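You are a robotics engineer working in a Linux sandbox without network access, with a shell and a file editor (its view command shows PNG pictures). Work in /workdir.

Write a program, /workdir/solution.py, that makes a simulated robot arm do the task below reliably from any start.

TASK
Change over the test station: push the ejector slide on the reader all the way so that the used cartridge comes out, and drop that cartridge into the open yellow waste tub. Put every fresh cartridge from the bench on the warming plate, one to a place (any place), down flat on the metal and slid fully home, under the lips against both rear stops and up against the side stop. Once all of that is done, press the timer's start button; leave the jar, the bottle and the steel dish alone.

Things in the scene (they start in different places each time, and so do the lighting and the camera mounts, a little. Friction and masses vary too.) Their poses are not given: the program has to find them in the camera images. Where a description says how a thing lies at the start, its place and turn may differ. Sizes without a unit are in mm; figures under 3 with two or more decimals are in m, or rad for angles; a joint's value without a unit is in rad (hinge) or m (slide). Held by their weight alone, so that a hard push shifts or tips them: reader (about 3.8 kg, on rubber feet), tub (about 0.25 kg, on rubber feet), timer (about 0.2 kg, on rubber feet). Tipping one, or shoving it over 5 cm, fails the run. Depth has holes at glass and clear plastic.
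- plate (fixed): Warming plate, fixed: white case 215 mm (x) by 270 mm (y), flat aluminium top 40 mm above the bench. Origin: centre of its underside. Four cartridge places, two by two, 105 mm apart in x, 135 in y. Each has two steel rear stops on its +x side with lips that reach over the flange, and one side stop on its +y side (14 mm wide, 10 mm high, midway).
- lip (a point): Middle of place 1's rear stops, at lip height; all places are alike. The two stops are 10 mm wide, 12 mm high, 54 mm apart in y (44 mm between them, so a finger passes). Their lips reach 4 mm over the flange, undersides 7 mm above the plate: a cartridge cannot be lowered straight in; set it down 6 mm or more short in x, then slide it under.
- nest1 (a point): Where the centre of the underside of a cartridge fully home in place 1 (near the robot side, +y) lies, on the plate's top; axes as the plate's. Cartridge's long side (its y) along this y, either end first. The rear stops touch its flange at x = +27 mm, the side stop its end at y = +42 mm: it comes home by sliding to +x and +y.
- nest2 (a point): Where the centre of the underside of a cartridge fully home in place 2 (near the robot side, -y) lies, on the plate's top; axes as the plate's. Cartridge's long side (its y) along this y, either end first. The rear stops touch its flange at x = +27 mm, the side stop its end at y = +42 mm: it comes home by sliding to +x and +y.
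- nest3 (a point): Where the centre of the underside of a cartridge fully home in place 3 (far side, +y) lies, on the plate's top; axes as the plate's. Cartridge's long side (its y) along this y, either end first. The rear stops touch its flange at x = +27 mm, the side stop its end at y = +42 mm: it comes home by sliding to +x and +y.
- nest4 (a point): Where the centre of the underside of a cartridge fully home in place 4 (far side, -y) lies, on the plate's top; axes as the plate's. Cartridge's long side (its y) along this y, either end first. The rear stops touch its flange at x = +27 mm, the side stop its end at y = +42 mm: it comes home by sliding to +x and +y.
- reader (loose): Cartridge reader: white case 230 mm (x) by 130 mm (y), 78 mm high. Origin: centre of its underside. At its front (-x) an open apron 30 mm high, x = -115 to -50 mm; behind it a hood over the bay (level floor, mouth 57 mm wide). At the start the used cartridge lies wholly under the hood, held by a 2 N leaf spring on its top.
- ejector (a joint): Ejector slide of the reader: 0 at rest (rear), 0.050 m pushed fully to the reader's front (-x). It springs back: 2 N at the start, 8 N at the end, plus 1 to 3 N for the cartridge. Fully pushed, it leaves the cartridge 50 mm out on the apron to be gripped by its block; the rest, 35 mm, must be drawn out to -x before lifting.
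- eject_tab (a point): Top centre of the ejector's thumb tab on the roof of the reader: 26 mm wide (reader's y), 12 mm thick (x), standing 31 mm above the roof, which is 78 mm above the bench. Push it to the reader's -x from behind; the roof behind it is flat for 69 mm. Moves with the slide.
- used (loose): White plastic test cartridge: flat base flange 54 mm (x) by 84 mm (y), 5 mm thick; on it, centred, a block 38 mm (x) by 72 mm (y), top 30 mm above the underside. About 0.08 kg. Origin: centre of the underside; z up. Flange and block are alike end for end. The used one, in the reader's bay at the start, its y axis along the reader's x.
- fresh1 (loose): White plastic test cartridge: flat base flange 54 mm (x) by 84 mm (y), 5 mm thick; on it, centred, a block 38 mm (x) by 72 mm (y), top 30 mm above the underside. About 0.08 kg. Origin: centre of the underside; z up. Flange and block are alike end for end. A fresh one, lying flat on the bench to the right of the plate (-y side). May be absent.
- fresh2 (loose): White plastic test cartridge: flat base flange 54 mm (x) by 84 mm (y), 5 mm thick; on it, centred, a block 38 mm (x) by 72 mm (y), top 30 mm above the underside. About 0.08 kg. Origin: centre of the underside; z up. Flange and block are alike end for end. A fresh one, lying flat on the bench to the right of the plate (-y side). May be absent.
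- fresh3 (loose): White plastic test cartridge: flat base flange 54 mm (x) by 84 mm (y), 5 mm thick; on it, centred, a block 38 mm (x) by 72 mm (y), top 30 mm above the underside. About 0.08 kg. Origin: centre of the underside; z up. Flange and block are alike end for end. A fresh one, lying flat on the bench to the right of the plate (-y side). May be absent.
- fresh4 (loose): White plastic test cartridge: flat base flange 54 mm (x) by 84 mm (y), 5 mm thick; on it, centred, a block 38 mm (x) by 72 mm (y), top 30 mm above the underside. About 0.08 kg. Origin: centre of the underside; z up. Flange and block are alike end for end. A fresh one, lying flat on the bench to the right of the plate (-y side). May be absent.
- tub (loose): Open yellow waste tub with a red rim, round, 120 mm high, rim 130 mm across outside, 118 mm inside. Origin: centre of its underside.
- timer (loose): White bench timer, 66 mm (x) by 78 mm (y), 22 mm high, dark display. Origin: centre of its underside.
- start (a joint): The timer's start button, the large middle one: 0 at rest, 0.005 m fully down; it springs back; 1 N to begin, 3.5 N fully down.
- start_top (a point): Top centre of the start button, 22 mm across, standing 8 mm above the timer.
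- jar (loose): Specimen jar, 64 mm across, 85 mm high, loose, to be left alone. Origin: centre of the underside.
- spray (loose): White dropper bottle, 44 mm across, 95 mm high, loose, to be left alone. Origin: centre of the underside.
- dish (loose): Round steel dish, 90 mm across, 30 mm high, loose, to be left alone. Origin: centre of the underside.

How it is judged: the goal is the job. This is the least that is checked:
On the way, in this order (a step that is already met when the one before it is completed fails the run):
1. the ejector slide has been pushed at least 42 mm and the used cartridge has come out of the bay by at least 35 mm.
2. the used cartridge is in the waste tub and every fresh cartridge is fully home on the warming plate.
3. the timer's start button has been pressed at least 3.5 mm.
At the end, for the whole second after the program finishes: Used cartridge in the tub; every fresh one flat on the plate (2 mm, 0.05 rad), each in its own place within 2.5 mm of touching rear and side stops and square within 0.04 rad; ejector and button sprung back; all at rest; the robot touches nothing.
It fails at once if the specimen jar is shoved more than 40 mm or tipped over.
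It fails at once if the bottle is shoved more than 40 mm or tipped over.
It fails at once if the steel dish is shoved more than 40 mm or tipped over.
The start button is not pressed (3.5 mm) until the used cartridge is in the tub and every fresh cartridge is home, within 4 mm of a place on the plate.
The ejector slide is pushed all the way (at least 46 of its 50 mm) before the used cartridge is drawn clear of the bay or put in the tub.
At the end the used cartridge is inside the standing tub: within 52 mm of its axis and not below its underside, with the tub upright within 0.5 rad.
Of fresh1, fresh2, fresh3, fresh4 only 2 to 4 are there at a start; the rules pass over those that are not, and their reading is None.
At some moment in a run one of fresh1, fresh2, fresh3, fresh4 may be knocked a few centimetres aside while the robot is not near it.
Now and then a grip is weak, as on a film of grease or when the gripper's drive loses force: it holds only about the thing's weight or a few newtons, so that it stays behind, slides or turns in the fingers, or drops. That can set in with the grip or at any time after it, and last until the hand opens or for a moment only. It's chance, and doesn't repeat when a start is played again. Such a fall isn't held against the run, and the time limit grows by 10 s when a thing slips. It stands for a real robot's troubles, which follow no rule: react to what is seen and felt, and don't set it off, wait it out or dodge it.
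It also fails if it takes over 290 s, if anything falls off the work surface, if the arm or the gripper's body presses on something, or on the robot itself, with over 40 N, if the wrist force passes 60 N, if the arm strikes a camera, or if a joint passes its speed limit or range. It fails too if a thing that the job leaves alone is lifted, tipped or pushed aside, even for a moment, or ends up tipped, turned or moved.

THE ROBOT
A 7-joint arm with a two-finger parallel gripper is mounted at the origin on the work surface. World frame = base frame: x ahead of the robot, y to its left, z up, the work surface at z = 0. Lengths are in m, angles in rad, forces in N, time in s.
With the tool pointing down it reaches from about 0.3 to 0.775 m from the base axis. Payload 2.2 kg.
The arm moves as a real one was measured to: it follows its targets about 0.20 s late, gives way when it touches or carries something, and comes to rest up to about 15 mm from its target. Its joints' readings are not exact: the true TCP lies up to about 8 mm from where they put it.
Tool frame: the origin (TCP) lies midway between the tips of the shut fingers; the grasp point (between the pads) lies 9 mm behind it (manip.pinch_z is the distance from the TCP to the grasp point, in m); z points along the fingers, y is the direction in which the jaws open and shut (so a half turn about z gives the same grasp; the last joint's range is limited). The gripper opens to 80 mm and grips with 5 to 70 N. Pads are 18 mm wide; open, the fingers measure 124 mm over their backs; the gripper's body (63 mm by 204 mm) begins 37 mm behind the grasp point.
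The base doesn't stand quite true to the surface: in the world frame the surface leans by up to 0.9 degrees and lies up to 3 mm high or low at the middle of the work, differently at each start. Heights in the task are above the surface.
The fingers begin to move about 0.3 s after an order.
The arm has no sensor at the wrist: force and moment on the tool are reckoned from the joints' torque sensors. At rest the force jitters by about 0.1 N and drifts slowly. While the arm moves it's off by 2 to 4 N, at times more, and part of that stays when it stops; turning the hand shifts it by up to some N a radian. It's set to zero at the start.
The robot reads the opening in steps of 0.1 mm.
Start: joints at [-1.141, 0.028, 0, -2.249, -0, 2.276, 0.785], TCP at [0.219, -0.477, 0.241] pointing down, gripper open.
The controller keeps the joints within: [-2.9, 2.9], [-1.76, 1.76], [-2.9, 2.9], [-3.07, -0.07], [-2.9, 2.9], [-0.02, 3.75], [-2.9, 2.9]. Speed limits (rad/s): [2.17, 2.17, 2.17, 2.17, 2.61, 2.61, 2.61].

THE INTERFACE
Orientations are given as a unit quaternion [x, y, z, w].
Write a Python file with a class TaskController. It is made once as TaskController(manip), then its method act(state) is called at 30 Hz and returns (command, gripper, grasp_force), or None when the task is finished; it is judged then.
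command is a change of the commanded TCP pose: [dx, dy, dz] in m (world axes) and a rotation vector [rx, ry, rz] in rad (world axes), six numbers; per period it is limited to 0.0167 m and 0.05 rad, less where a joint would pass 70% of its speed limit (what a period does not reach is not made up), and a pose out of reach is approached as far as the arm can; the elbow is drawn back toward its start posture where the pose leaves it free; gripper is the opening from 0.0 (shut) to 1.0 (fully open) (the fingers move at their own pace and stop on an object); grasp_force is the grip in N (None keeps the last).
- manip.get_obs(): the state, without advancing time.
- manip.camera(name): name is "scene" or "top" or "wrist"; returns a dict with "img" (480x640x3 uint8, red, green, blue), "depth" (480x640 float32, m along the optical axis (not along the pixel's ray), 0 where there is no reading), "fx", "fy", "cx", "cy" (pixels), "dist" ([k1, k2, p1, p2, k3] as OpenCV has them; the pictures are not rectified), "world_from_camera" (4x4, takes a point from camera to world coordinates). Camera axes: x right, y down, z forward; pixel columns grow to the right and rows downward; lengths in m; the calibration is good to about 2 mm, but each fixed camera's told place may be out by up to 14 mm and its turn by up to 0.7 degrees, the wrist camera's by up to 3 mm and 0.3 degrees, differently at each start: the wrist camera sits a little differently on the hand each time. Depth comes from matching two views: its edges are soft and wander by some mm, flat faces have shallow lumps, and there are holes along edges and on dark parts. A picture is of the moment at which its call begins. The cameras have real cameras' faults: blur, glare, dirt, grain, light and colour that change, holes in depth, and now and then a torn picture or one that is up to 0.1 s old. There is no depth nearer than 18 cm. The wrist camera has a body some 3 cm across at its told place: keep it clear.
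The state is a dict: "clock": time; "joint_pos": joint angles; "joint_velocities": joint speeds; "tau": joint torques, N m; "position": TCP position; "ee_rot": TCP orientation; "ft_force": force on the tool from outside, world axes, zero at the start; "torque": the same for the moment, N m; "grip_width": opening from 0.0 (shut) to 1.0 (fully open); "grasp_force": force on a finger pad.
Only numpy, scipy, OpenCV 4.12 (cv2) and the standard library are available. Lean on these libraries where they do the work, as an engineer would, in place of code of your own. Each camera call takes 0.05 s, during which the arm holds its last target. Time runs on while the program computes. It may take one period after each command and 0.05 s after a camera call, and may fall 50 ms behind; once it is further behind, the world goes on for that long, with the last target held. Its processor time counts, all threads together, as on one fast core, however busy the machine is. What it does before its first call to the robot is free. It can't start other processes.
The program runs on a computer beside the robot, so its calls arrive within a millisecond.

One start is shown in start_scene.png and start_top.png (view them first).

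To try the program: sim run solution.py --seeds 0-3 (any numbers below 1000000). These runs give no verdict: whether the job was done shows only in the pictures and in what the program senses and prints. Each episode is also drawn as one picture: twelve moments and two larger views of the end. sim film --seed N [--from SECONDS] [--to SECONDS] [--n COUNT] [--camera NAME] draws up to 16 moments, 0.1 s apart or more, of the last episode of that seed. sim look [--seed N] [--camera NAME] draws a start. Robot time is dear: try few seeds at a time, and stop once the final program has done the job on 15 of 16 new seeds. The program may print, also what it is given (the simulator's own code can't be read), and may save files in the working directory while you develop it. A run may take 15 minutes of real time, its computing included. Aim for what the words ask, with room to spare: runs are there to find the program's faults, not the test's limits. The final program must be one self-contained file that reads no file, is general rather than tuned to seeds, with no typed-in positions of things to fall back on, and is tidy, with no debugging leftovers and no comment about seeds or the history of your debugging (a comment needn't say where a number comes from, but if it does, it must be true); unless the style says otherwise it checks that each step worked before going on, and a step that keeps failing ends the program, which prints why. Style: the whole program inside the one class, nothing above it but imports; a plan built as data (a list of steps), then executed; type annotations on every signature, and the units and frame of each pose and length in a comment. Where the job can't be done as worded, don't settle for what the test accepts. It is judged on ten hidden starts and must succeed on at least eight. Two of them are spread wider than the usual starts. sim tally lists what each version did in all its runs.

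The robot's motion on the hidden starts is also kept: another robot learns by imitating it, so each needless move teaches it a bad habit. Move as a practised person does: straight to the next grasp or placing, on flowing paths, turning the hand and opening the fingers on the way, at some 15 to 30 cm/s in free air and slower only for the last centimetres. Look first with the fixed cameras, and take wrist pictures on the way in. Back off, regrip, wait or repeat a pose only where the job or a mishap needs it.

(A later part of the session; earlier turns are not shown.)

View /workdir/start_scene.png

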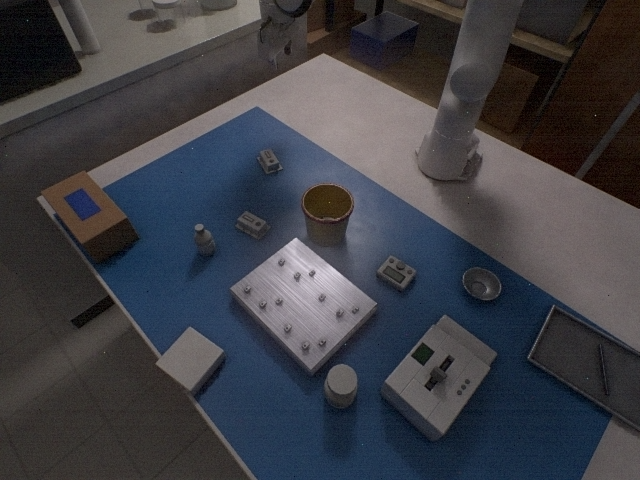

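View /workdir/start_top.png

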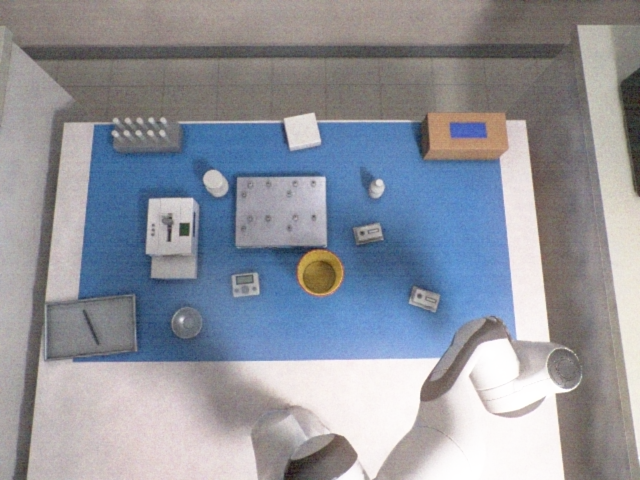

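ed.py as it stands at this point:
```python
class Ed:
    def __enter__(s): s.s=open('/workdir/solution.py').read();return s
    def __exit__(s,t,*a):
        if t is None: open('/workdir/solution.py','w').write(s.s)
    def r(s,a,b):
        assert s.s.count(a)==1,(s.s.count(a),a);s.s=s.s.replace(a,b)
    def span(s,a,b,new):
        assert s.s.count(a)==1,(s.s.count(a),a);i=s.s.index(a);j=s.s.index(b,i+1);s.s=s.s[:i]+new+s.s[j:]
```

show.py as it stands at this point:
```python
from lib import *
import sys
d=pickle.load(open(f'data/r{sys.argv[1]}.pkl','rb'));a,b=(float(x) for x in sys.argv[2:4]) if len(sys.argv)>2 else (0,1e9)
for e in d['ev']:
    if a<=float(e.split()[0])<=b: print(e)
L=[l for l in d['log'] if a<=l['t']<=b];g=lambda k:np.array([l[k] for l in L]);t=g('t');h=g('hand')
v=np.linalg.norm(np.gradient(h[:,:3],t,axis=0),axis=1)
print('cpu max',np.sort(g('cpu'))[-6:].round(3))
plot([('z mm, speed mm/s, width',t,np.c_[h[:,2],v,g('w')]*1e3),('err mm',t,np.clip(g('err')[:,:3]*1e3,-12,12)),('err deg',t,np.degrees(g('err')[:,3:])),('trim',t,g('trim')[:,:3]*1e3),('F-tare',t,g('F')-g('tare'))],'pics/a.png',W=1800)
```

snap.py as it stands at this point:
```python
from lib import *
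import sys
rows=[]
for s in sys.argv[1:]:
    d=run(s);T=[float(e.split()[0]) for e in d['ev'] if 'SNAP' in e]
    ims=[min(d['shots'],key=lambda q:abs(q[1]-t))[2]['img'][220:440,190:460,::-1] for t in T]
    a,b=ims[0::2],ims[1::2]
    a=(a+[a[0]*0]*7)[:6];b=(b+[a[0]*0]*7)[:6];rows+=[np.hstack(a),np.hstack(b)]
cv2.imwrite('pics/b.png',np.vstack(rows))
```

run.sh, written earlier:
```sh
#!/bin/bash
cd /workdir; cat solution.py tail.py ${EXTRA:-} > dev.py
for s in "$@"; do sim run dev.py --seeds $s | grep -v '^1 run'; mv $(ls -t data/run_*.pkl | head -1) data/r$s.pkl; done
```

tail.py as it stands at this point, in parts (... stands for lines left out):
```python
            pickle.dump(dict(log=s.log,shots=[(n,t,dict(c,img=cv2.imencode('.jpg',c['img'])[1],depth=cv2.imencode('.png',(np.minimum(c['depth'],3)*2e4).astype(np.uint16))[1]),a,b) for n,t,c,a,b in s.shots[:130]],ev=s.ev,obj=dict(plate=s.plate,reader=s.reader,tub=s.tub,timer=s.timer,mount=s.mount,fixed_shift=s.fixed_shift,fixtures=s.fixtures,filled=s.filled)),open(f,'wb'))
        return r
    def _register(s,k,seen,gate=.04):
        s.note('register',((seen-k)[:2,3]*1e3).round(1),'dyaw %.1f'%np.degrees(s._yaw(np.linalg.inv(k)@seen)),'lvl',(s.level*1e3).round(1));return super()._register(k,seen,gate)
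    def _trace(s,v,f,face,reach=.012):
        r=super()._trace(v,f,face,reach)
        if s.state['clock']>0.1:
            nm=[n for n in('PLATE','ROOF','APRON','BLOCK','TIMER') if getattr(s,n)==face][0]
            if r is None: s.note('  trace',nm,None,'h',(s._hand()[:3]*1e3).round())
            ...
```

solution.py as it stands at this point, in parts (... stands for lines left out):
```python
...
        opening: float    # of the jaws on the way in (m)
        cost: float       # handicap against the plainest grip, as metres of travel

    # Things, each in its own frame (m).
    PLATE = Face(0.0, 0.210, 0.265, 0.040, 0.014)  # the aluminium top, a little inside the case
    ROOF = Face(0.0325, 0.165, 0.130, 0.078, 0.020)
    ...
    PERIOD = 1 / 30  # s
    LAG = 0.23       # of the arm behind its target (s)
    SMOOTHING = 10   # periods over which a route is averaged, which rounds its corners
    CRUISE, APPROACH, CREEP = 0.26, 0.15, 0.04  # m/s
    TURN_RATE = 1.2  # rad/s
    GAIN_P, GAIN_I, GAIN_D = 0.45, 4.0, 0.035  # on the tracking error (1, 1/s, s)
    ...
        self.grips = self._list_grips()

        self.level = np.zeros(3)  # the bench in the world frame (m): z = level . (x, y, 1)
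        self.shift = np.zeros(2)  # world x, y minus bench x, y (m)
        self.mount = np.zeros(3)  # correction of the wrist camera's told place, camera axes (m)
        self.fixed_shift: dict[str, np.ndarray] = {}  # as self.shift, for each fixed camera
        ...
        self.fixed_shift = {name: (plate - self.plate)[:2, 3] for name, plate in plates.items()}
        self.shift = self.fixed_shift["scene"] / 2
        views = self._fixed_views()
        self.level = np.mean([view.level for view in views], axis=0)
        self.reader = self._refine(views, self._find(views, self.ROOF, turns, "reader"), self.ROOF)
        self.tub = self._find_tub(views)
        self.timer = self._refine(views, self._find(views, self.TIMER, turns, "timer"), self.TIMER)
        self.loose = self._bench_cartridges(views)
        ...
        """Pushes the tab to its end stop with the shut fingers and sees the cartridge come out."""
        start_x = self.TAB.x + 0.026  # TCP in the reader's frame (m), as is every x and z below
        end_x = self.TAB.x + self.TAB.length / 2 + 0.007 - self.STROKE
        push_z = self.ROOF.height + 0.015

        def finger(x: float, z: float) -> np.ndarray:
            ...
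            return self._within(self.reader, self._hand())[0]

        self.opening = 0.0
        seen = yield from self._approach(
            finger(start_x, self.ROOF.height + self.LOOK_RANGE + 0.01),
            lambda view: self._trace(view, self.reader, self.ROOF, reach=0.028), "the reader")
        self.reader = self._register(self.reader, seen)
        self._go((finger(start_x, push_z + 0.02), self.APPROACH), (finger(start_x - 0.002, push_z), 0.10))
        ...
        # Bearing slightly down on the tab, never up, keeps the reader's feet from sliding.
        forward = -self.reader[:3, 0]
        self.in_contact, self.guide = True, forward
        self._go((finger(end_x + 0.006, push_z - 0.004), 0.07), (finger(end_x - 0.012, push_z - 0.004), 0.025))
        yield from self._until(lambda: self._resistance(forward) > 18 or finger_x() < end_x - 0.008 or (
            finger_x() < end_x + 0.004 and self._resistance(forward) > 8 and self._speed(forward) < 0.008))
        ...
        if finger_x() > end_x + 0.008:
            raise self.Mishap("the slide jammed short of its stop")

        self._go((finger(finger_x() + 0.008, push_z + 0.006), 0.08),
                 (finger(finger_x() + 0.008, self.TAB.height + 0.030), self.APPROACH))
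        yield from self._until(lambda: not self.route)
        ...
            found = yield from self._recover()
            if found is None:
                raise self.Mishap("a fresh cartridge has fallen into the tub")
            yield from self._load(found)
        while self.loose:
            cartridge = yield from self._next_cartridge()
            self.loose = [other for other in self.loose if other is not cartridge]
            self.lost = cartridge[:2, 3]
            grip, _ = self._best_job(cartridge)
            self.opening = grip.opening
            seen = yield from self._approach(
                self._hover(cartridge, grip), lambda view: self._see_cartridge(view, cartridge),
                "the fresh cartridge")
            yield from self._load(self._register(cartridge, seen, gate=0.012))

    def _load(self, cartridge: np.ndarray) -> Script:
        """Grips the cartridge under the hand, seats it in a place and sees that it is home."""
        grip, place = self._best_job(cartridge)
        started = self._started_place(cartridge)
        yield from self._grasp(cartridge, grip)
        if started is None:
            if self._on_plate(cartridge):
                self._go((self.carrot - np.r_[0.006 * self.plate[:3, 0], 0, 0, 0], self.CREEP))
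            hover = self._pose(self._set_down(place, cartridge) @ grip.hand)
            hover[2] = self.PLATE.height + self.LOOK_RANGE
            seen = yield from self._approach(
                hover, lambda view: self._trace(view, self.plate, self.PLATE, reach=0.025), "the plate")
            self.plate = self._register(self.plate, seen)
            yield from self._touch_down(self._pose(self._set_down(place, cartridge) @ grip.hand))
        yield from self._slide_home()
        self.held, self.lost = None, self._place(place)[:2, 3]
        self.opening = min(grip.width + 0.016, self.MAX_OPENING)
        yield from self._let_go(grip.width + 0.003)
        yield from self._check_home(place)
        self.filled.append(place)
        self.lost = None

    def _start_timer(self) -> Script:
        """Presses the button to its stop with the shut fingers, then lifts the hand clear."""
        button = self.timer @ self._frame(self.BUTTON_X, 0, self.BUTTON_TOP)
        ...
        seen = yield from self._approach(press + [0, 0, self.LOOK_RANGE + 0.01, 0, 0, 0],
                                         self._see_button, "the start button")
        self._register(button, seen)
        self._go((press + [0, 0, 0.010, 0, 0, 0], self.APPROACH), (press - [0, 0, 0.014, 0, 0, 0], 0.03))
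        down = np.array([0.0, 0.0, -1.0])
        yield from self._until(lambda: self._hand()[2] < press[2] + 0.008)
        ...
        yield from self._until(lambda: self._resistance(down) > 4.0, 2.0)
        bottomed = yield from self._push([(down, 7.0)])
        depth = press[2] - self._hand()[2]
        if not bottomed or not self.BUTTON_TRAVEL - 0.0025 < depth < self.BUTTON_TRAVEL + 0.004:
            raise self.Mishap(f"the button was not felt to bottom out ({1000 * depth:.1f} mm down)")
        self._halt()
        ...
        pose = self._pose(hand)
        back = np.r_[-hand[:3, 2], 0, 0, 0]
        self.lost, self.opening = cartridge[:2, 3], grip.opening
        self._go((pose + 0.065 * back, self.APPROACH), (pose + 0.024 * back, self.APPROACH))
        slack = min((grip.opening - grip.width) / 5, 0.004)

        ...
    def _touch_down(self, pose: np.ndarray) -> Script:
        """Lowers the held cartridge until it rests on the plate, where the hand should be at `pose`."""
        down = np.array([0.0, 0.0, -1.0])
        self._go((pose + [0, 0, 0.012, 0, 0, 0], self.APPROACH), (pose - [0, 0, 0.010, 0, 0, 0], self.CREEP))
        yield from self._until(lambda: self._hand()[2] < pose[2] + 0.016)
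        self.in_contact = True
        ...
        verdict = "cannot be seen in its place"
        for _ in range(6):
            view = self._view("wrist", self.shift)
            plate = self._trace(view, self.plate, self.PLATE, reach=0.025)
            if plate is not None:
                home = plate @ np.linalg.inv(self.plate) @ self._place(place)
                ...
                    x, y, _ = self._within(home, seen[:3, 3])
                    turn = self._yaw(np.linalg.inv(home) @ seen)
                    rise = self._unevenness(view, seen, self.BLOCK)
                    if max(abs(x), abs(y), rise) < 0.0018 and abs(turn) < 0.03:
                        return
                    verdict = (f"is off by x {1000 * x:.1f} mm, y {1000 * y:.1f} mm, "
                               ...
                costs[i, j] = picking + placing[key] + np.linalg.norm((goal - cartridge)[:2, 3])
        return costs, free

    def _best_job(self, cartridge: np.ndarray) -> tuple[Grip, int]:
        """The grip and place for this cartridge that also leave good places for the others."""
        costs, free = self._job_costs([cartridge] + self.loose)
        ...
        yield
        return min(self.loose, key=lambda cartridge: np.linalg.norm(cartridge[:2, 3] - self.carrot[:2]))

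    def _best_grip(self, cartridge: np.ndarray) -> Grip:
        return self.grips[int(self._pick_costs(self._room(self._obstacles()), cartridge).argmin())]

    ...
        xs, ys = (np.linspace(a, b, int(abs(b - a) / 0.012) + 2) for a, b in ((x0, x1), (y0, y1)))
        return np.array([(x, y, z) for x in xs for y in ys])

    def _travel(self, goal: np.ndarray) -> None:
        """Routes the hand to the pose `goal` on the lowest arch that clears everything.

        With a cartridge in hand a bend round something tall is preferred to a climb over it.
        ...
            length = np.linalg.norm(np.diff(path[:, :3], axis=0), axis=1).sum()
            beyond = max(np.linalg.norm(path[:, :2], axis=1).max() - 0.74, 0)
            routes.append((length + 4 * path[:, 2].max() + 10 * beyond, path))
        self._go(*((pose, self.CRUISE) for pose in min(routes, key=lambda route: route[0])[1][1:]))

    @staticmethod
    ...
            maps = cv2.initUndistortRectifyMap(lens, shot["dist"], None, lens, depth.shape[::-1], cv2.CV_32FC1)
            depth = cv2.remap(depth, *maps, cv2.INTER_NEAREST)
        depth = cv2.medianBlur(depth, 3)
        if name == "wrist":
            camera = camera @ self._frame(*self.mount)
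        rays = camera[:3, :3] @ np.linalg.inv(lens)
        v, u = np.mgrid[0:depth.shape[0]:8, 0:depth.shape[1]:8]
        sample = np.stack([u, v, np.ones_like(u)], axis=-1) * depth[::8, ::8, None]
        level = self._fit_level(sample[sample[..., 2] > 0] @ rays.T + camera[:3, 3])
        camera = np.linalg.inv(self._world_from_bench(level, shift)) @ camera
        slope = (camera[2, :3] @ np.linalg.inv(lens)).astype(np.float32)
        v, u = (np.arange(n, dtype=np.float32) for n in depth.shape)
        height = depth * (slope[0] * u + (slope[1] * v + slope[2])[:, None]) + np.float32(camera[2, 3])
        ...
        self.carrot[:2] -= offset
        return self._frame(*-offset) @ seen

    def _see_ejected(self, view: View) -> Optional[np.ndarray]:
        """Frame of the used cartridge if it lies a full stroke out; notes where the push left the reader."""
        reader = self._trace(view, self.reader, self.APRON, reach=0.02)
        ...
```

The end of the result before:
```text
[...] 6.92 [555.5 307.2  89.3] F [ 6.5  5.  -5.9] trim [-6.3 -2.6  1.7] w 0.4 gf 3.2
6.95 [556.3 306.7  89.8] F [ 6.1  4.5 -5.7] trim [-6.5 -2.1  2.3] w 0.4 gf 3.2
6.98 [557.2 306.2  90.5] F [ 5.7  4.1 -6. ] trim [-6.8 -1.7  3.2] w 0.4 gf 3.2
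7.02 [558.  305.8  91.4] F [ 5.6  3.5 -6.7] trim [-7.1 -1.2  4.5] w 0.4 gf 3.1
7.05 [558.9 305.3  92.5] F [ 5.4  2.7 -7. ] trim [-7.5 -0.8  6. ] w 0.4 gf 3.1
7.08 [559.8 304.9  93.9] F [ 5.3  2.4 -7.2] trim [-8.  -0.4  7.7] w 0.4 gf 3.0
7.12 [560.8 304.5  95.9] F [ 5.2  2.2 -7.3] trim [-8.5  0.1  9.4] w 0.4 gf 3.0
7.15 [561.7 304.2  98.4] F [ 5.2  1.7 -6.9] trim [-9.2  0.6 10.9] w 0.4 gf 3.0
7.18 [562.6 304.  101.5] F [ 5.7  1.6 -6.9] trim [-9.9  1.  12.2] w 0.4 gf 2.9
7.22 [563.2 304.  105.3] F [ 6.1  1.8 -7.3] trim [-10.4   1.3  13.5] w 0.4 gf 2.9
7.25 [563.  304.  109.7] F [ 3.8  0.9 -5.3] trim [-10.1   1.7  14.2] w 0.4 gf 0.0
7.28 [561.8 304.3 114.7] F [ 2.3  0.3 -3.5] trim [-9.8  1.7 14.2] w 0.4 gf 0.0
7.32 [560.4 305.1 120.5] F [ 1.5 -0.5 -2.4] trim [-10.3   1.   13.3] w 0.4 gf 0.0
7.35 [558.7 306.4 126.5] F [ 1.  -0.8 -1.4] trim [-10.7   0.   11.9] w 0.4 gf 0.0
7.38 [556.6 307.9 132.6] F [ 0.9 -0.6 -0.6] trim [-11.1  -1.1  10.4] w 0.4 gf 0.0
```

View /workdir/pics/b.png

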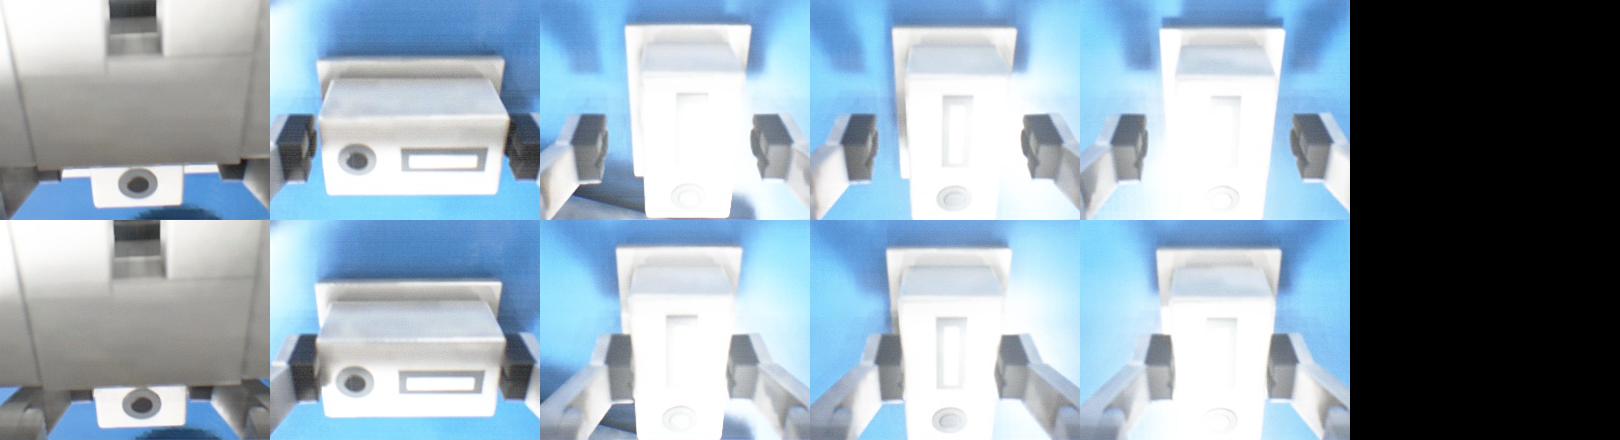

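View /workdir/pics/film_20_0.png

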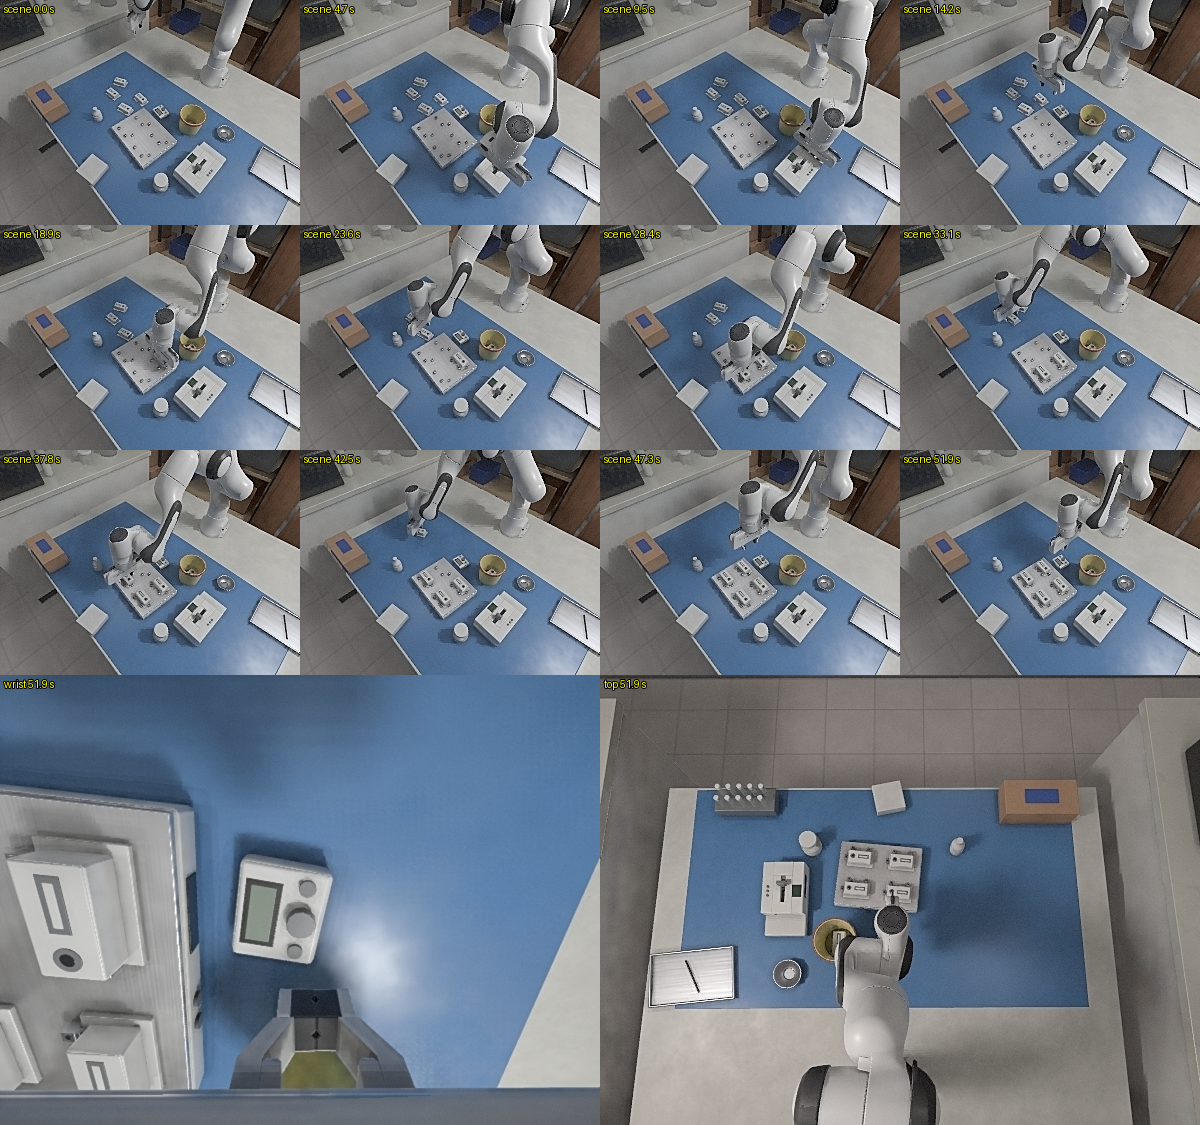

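```bash
cd /workdir; python3 - <<'E'
from ed import Ed
with Ed() as e:
    e.r("""        camera = np.linalg.inv(self._world_from_bench(level, shift)) @ camera
""","""        if name == "wrist":
            # Slope beyond the surveyed one is a false tilt of the hand, which skews all below the TCP.
            false_tilt = level[:2] - self.slope
            camera[:2] += np.outer(false_tilt, camera[2] - (0, 0, 0, self.state["position"][2]))
        camera = np.linalg.inv(self._world_from_bench(level, shift)) @ camera
""")
    e.r("""        self.shift = np.zeros(2)  #""","""        self.slope = np.zeros(2)  # its slope along x and y as the fixed cameras see it
        self.shift = np.zeros(2)  #""")
    e.r("""views], axis=0)
        self.reader =""","""views], axis=0)
        self.slope = self.level[:2]
        self.reader =""")
    e.r("push_z = self.ROOF.height + 0.015","push_z = self.ROOF.height + 0.019")
    e.r("(finger(end_x + 0.006, push_z - 0.004), 0.07), (finger(end_x - 0.012, push_z - 0.004), 0.025)","(finger(end_x + 0.006, push_z - 0.011), 0.07), (finger(end_x - 0.012, push_z - 0.012), 0.025)")
    e.r("(finger(finger_x() + 0.008, push_z + 0.006), 0.08)","(finger(finger_x() + 0.008, push_z), 0.08)")
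    e.r("""            seen = yield from self._approach(
                hover, lambda view: self._trace(view, self.plate, self.PLATE, reach=0.025), "the plate")
""","""            seen = yield from self._approach(hover, self._see_plate, "the plate")
""")
    e.r("plate = self._trace(view, self.plate, self.PLATE, reach=0.025)","plate = self._see_plate(view)")
    e.r("    def _see_ejected(",'''    def _see_plate(self, view: View) -> Optional[np.ndarray]:
        """Frame of the plate: from its outline, then made exact by the rear stops nearest the hand."""
        outline = self._trace(view, self.plate, self.PLATE, reach=0.025)
        plate = self.plate if outline is None else outline
        stops = [plate @ self._frame(x + dx, y + dy, self.PLATE.height)
                 for x, y in self.PLACES for dx, dy in self.STOPS[:2]]
        offsets = []
        for stop in sorted(stops, key=lambda stop: np.linalg.norm(stop[:2, 3] - self._hand()[:2])):
            if len(offsets) < 4 and (seen := self._trace(view, stop, self.STOP, reach=0.009)) is not None:
                offsets.append((seen - stop)[:2, 3])
        return self._frame(*np.median(offsets, axis=0)) @ plate if len(offsets) > 1 else outline

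    def _see_ejected(''')
    e.r("self._go((pose + [0, 0, 0.012, 0, 0, 0], self.APPROACH), (pose - [0, 0, 0.010, 0, 0, 0], self.CREEP))","self._go((pose + [0, 0, 0.035, 0, 0, 0], self.APPROACH), (pose + [0, 0, 0.012, 0, 0, 0], 0.09),\n                 (pose - [0, 0, 0.010, 0, 0, 0], self.CREEP))")
    e.r("0.26, 0.15, 0.04  # m/s","0.25, 0.15, 0.035  # m/s")
    e.r("self._go((pose + 0.065 * back, self.APPROACH), (pose + 0.024 * back, self.APPROACH))","self._travel(pose + 0.065 * back, self.APPROACH)\n        self._go((pose + 0.024 * back, self.APPROACH))")
    e.r("def _travel(self, goal: np.ndarray) -> None:","def _travel(self, goal: np.ndarray, speed: float = CRUISE) -> None:")
    e.r("((pose, self.CRUISE) for pose","((pose, speed) for pose")
    e.r("Routes the hand to the pose `goal` on","Routes the hand to the pose `goal`, at `speed` (m/s), on")
    e.r("not self.BUTTON_TRAVEL - 0.0025 < depth < self.BUTTON_TRAVEL + 0.004","abs(depth - self.BUTTON_TRAVEL) > 0.005")
    e.r("self._go((press + [0, 0, 0.010, 0, 0, 0], self.APPROACH), (press - [0, 0, 0.014, 0, 0, 0], 0.03))","self._go((press + [0, 0, 0.010, 0, 0, 0], self.APPROACH), (press - [0, 0, 0.016, 0, 0, 0], 0.025))")
    e.r("gate=0.012","gate=0.018")
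    e.r("if max(abs(x), abs(y), rise) < 0.0018 and","if max(-x, -y, rise) < 0.0018 and max(x, y) < 0.003 and")
    # job choice
    e.span("        while self.loose:\n","    def _start_timer",'''        while self.loose:
            job = self._choose_job(self.loose)
            self.loose = [other for other in self.loose if other is not job.cartridge]
            self.lost, self.opening = job.cartridge[:2, 3], job.grip.opening
            seen = yield from self._approach(
                self._hover(job.cartridge, job.grip), lambda view: self._see_cartridge(view, job.cartridge),
                "the fresh cartridge")
            yield from self._load(self._choose_job([self._register(job.cartridge, seen, gate=0.018)], job.grip))

    def _load(self, job: Job) -> Script:
        """Grips the cartridge under the hand, seats it in its place and sees that it is home."""
        cartridge, grip, place = job
        yield from self._grasp(cartridge, grip)
        if self._started_place(cartridge) is None:
            if self._on_plate(cartridge):  # out from under any lip before lifting
                self._go((self.carrot - np.r_[0.006 * self.plate[:3, 0], 0, 0, 0], self.CREEP))
            hover = self._pose(self._set_down(place, cartridge) @ grip.hand)
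            hover[2] = self.PLATE.height + self.LOOK_RANGE
            seen = yield from self._approach(hover, self._see_plate, "the plate")
            self.plate = self._register(self.plate, seen)
            yield from self._touch_down(self._pose(self._set_down(place, cartridge) @ grip.hand))
        yield from self._slide_home()
        self.held, self.lost = None, self._place(place)[:2, 3]
        self.opening = min(grip.width + 0.016, self.MAX_OPENING)
        yield from self._let_go(grip.width + 0.003)
        yield from self._check_home(place)
        self.filled.append(place)
        self.lost = None

''')
    e.r("yield from self._load(found)","yield from self._load(self._choose_job([found]))")
    e.r("    # Things, each","""    class Job(NamedTuple):
        cartridge: np.ndarray  # its frame
        grip: "TaskController.Grip"
        place: int

    # Things, each""")
    e.span("    def _best_job(","    def _best_grip(",'''    def _choose_job(self, candidates: list[np.ndarray], planned: Optional[Grip] = None) -> Job:
        """The nearest easy candidate, with the grip and place that also leave good places for the rest.

        A grip already `planned` is kept unless another is clearly better.
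        """
        cartridges = candidates + [other for other in self.loose if not any(other is c for c in candidates)]
        costs, free = self._job_costs(cartridges)
        if len(cartridges) > len(free):
            raise self.Mishap("there are more cartridges than places")
        costs[0] -= [0.3 * (grip is planned) for grip in self.grips]
        cheapest = costs.min(axis=2)
        first = int(np.argmin([np.linalg.norm(c[:2, 3] - self.carrot[:2]) + 0.3 * cheapest[i].min()
                               for i, c in enumerate(candidates)]))
        started = self._started_place(cartridges[first])
        orders = [order for order in itertools.permutations(range(len(free)), len(cartridges))
                  if started in (None, free[order[first]])]
        place = min(orders, key=lambda order: cheapest[range(len(cartridges)), order].sum())[first]
        return self.Job(cartridges[first], self.grips[int(costs[first, place].argmin())], free[place])

''')
s=open('tail.py').read()
s=s.replace("if s.state['clock']>0.1:","if s.state['clock']>0.1 and face!=s.STOP:").replace("'lvl',(s.level*1e3).round(1)","'tilt',((s.level[:2]-s.slope)*1e3).round(1)")
s+='''
_sp=TaskController._see_plate
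def sp(s,v):
    r=_sp(s,v);s.note('  see_plate',None if r is None else ((np.linalg.inv(s.plate)@r)[:2,3]*1e3).round(1));return r
TaskController._see_plate=sp
'''
open('tail.py','w').write(s)
E
cat >> snap.py <<'E'
E
./run.sh 1 2 3; for s in 1 2 3; do echo == $s; python3 show.py $s | grep -E 'register|SEAT|!!|< _push|< _touch|cpu|None|> _grasp'; done; python3 snap.py 1 2 3
```

View /workdir/pics/b.png

```text
seed 1: ran (38.4 s, 0.27 s of it while the program computed)
  peaks (forces smoothed over 0.04 s; joint_speed as a share of its limit): {'wrist_N': 15.13, 'joint_speed': 0.41}
  printed:
    Done: used cartridge in the tub, 2 fresh ones home, timer started.
seed 1 drawn, picture: /workdir/pics/film_21_1.png
seed 2: ran (55.07 s, 0.3 s of it while the program computed)
  peaks (forces smoothed over 0.04 s; joint_speed as a share of its limit): {'wrist_N': 15.6, 'joint_speed': 0.58}
  printed:
    Done: used cartridge in the tub, 4 fresh ones home, timer started.
seed 2 drawn, picture: /workdir/pics/film_22_2.png
seed 3: ran (57.32 s, 0.28 s of it while the program computed)
  peaks (forces smoothed over 0.04 s; joint_speed as a share of its limit): {'wrist_N': 14.85, 'joint_speed': 0.55}
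  printed:
    Done: used cartridge in the tub, 4 fresh ones home, timer started.
seed 3 drawn, picture: /workdir/pics/film_23_3.png
== 1
4.10 register [ 8.1 -8.7] dyaw 0.9 tilt [20.9 -4.4]
7.57 > _grasp 0.038 0.0
14.52 register [-1.2 -2.8] dyaw 1.0 tilt [ 15.8 -21. ]
14.52 > _grasp 0.038 0.0
18.23   trace PLATE None h [668.  31. 127.]
18.32   trace PLATE None h [672.  47. 130.]
18.32 register [0.4 1.1] dyaw 0.0 tilt [ 21.6 -14.4]
19.70 < _touch_down [677.6  69.8  54.9] F [-0.7 -0.2  3.5] w 37.6
20.67 < _push [690.1  77.8  55.2] F [-8.9 -6.9  5.8] w 37.6
20.67 SEAT [ 0.7 -0.   0.2]
24.07 register [-1.1 -4. ] dyaw -0.7 tilt [ 13.4 -24.6]
24.07 > _grasp 0.038 0.0
27.97 register [-0.5  2.8] dyaw 1.1 tilt [ 20.3 -17.8]
29.32 < _touch_down [691.9 -64.   54.9] F [-1.2  2.1  5.7] w 37.6
30.68 < _push [704.2 -56.2  55.4] F [-8.  -6.8  4.9] w 37.6
30.68 SEAT [ 1.4 -0.8  0.4]
34.25 register [3.2 3.9] dyaw 17.6 tilt [ 18.6 -10.7]
36.13 < _push [436.2 102.5  24. ] F [-5.3  0.2 12.8] w 0.4
cpu max [0.026 0.027 0.027 0.043 0.062 0.475]
== 2
4.13 register [ 1.9 -5.9] dyaw 1.4 tilt [18.7 -6.6]
7.63 > _grasp 0.038 0.0
14.65 register [ 0.8 -3.5] dyaw 3.6 tilt [ 11.  -22.4]
14.65 > _grasp 0.038 0.0
18.17   trace PLATE None h [675.  36. 126.]
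18.25   trace PLATE None h [684.  51. 130.]
18.25 register [-0.4  2.1] dyaw -0.0 tilt [ 15.  -13.9]
19.60 < _touch_down [699.   71.3  55.1] F [-0.7  0.1  3.4] w 37.6
20.67 < _push [711.5  75.2  55.5] F [-9.7 -7.   5.2] w 37.6
20.67 SEAT [ 0.4 -1.5  0.5]
23.80 register [-1.3 -3.6] dyaw 2.0 tilt [  8.7 -24.1]
23.80 > _grasp 0.038 0.0
27.30 register [-0.9  1.9] dyaw 0.7 tilt [ 13.6 -17.5]
28.58 < _touch_down [689.9 -63.3  55.6] F [-7.1  1.  23. ] w 37.6
29.48 < _push [703.1 -58.2  56. ] F [-9.1 -5.9  5. ] w 37.6
29.48 SEAT [ 1.4 -0.7  1. ]
32.38 register [ 1.8 -3.8] dyaw -3.1 tilt [  8.6 -22.3]
32.38 > _grasp 0.038 0.0
36.60   trace PLATE None h [586.  38. 129.]
36.68 register [1.4 7. ] dyaw 0.4 tilt [ 14.7 -11.6]
38.03 < _touch_down [593.2  77.8  54.2] F [-2.9 -1.4 11. ] w 37.6
39.00 < _push [606.2  83.5  54.6] F [-8.9 -5.5  5.3] w 37.6
39.00 SEAT [ 1.  -0.4 -0.4]
42.20 register [-0.7 -4.8] dyaw -0.2 tilt [ 10.1 -26.8]
42.20 > _grasp 0.072 0.25
45.97 register [-1.7  4.6] dyaw 0.1 tilt [ 16.  -19.1]
47.25 < _touch_down [585.4 -57.4  54.9] F [-3.5 -0.4 12.2] w 71.3
48.25 < _push [600.1 -50.7  55.4] F [-7.3 -5.5  4.9] w 71.3
48.25 SEAT [2.6 0.4 0.4]
50.85 register [3.  0.2] dyaw -0.6 tilt [18.1 -8.5]
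52.73 < _push [401.2 172.1  23.4] F [-3.2 -0.5 13. ] w 0.4
cpu max [0.032 0.035 0.04  0.04  0.046 0.36 ]
== 3
4.42 register [6.3 5.9] dyaw 1.0 tilt [21.  13.4]
7.95 > _grasp 0.038 0.0
15.13 register [-2. -8.] dyaw 0.8 tilt [17.  -5.9]
15.13 > _grasp 0.038 0.0
18.75   trace PLATE None h [664.  22. 127.]
18.83   trace PLATE None h [672.  39. 129.]
18.83 register [1.  4.4] dyaw -0.0 tilt [22.6  0.7]
20.25 < _touch_down [684.6  62.3  54.6] F [-1.   0.9  4.8] w 37.6
21.25 < _push [697.3  67.1  55. ] F [-9.6 -6.3  6. ] w 37.6
21.25 SEAT [ 0.5 -2.2  0. ]
24.32 register [-2.3 -2. ] dyaw 0.8 tilt [16.8 -7.6]
24.32 > _grasp 0.038 0.0
27.58 register [0.7 2.6] dyaw 0.9 tilt [20.5 -2. ]
28.93 < _touch_down [585.  -76.5  54.6] F [0.2 1.9 4.8] w 37.6
29.97 < _push [596.8 -70.4  55. ] F [-7.1 -6.2  5.7] w 37.6
29.97 SEAT [ 0.8 -1.4  0. ]
33.00 register [ 2.1 -1.9] dyaw 2.1 tilt [14.5 -7.9]
33.00 > _grasp 0.072 0.25
36.93 register [1.5 3.6] dyaw 0.1 tilt [18.9  3.4]
38.28 < _touch_down [579.7  58.5  54.9] F [-2.6 -1.1  3.1] w 71.3
39.32 < _push [593.6  67.4  55.2] F [-8.1 -6.5  5.6] w 71.3
39.32 SEAT [3.  1.5 0.2]
42.78 register [-3.8 -4.2] dyaw 0.4 tilt [  8.5 -12.5]
42.78 > _grasp 0.038 0.0
46.88 register [0.2 2.2] dyaw -0.2 tilt [17.8 -5. ]
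48.17 < _touch_down [688.5 -73.5  55.4] F [-5.1  1.4 15.6] w 37.4
49.23 < _push [701.8 -65.   55.9] F [-8.1 -6.4  5.3] w 37.4
49.23 SEAT [1.  0.  0.9]
53.10 register [ 1.9 -1.5] dyaw -5.1 tilt [20.3  2. ]
55.02 < _push [427.8 -30.1  23.1] F [-4.3 -1.3 12.8] w 0.4
cpu max [0.039 0.044 0.057 0.057 0.059 0.357]
```

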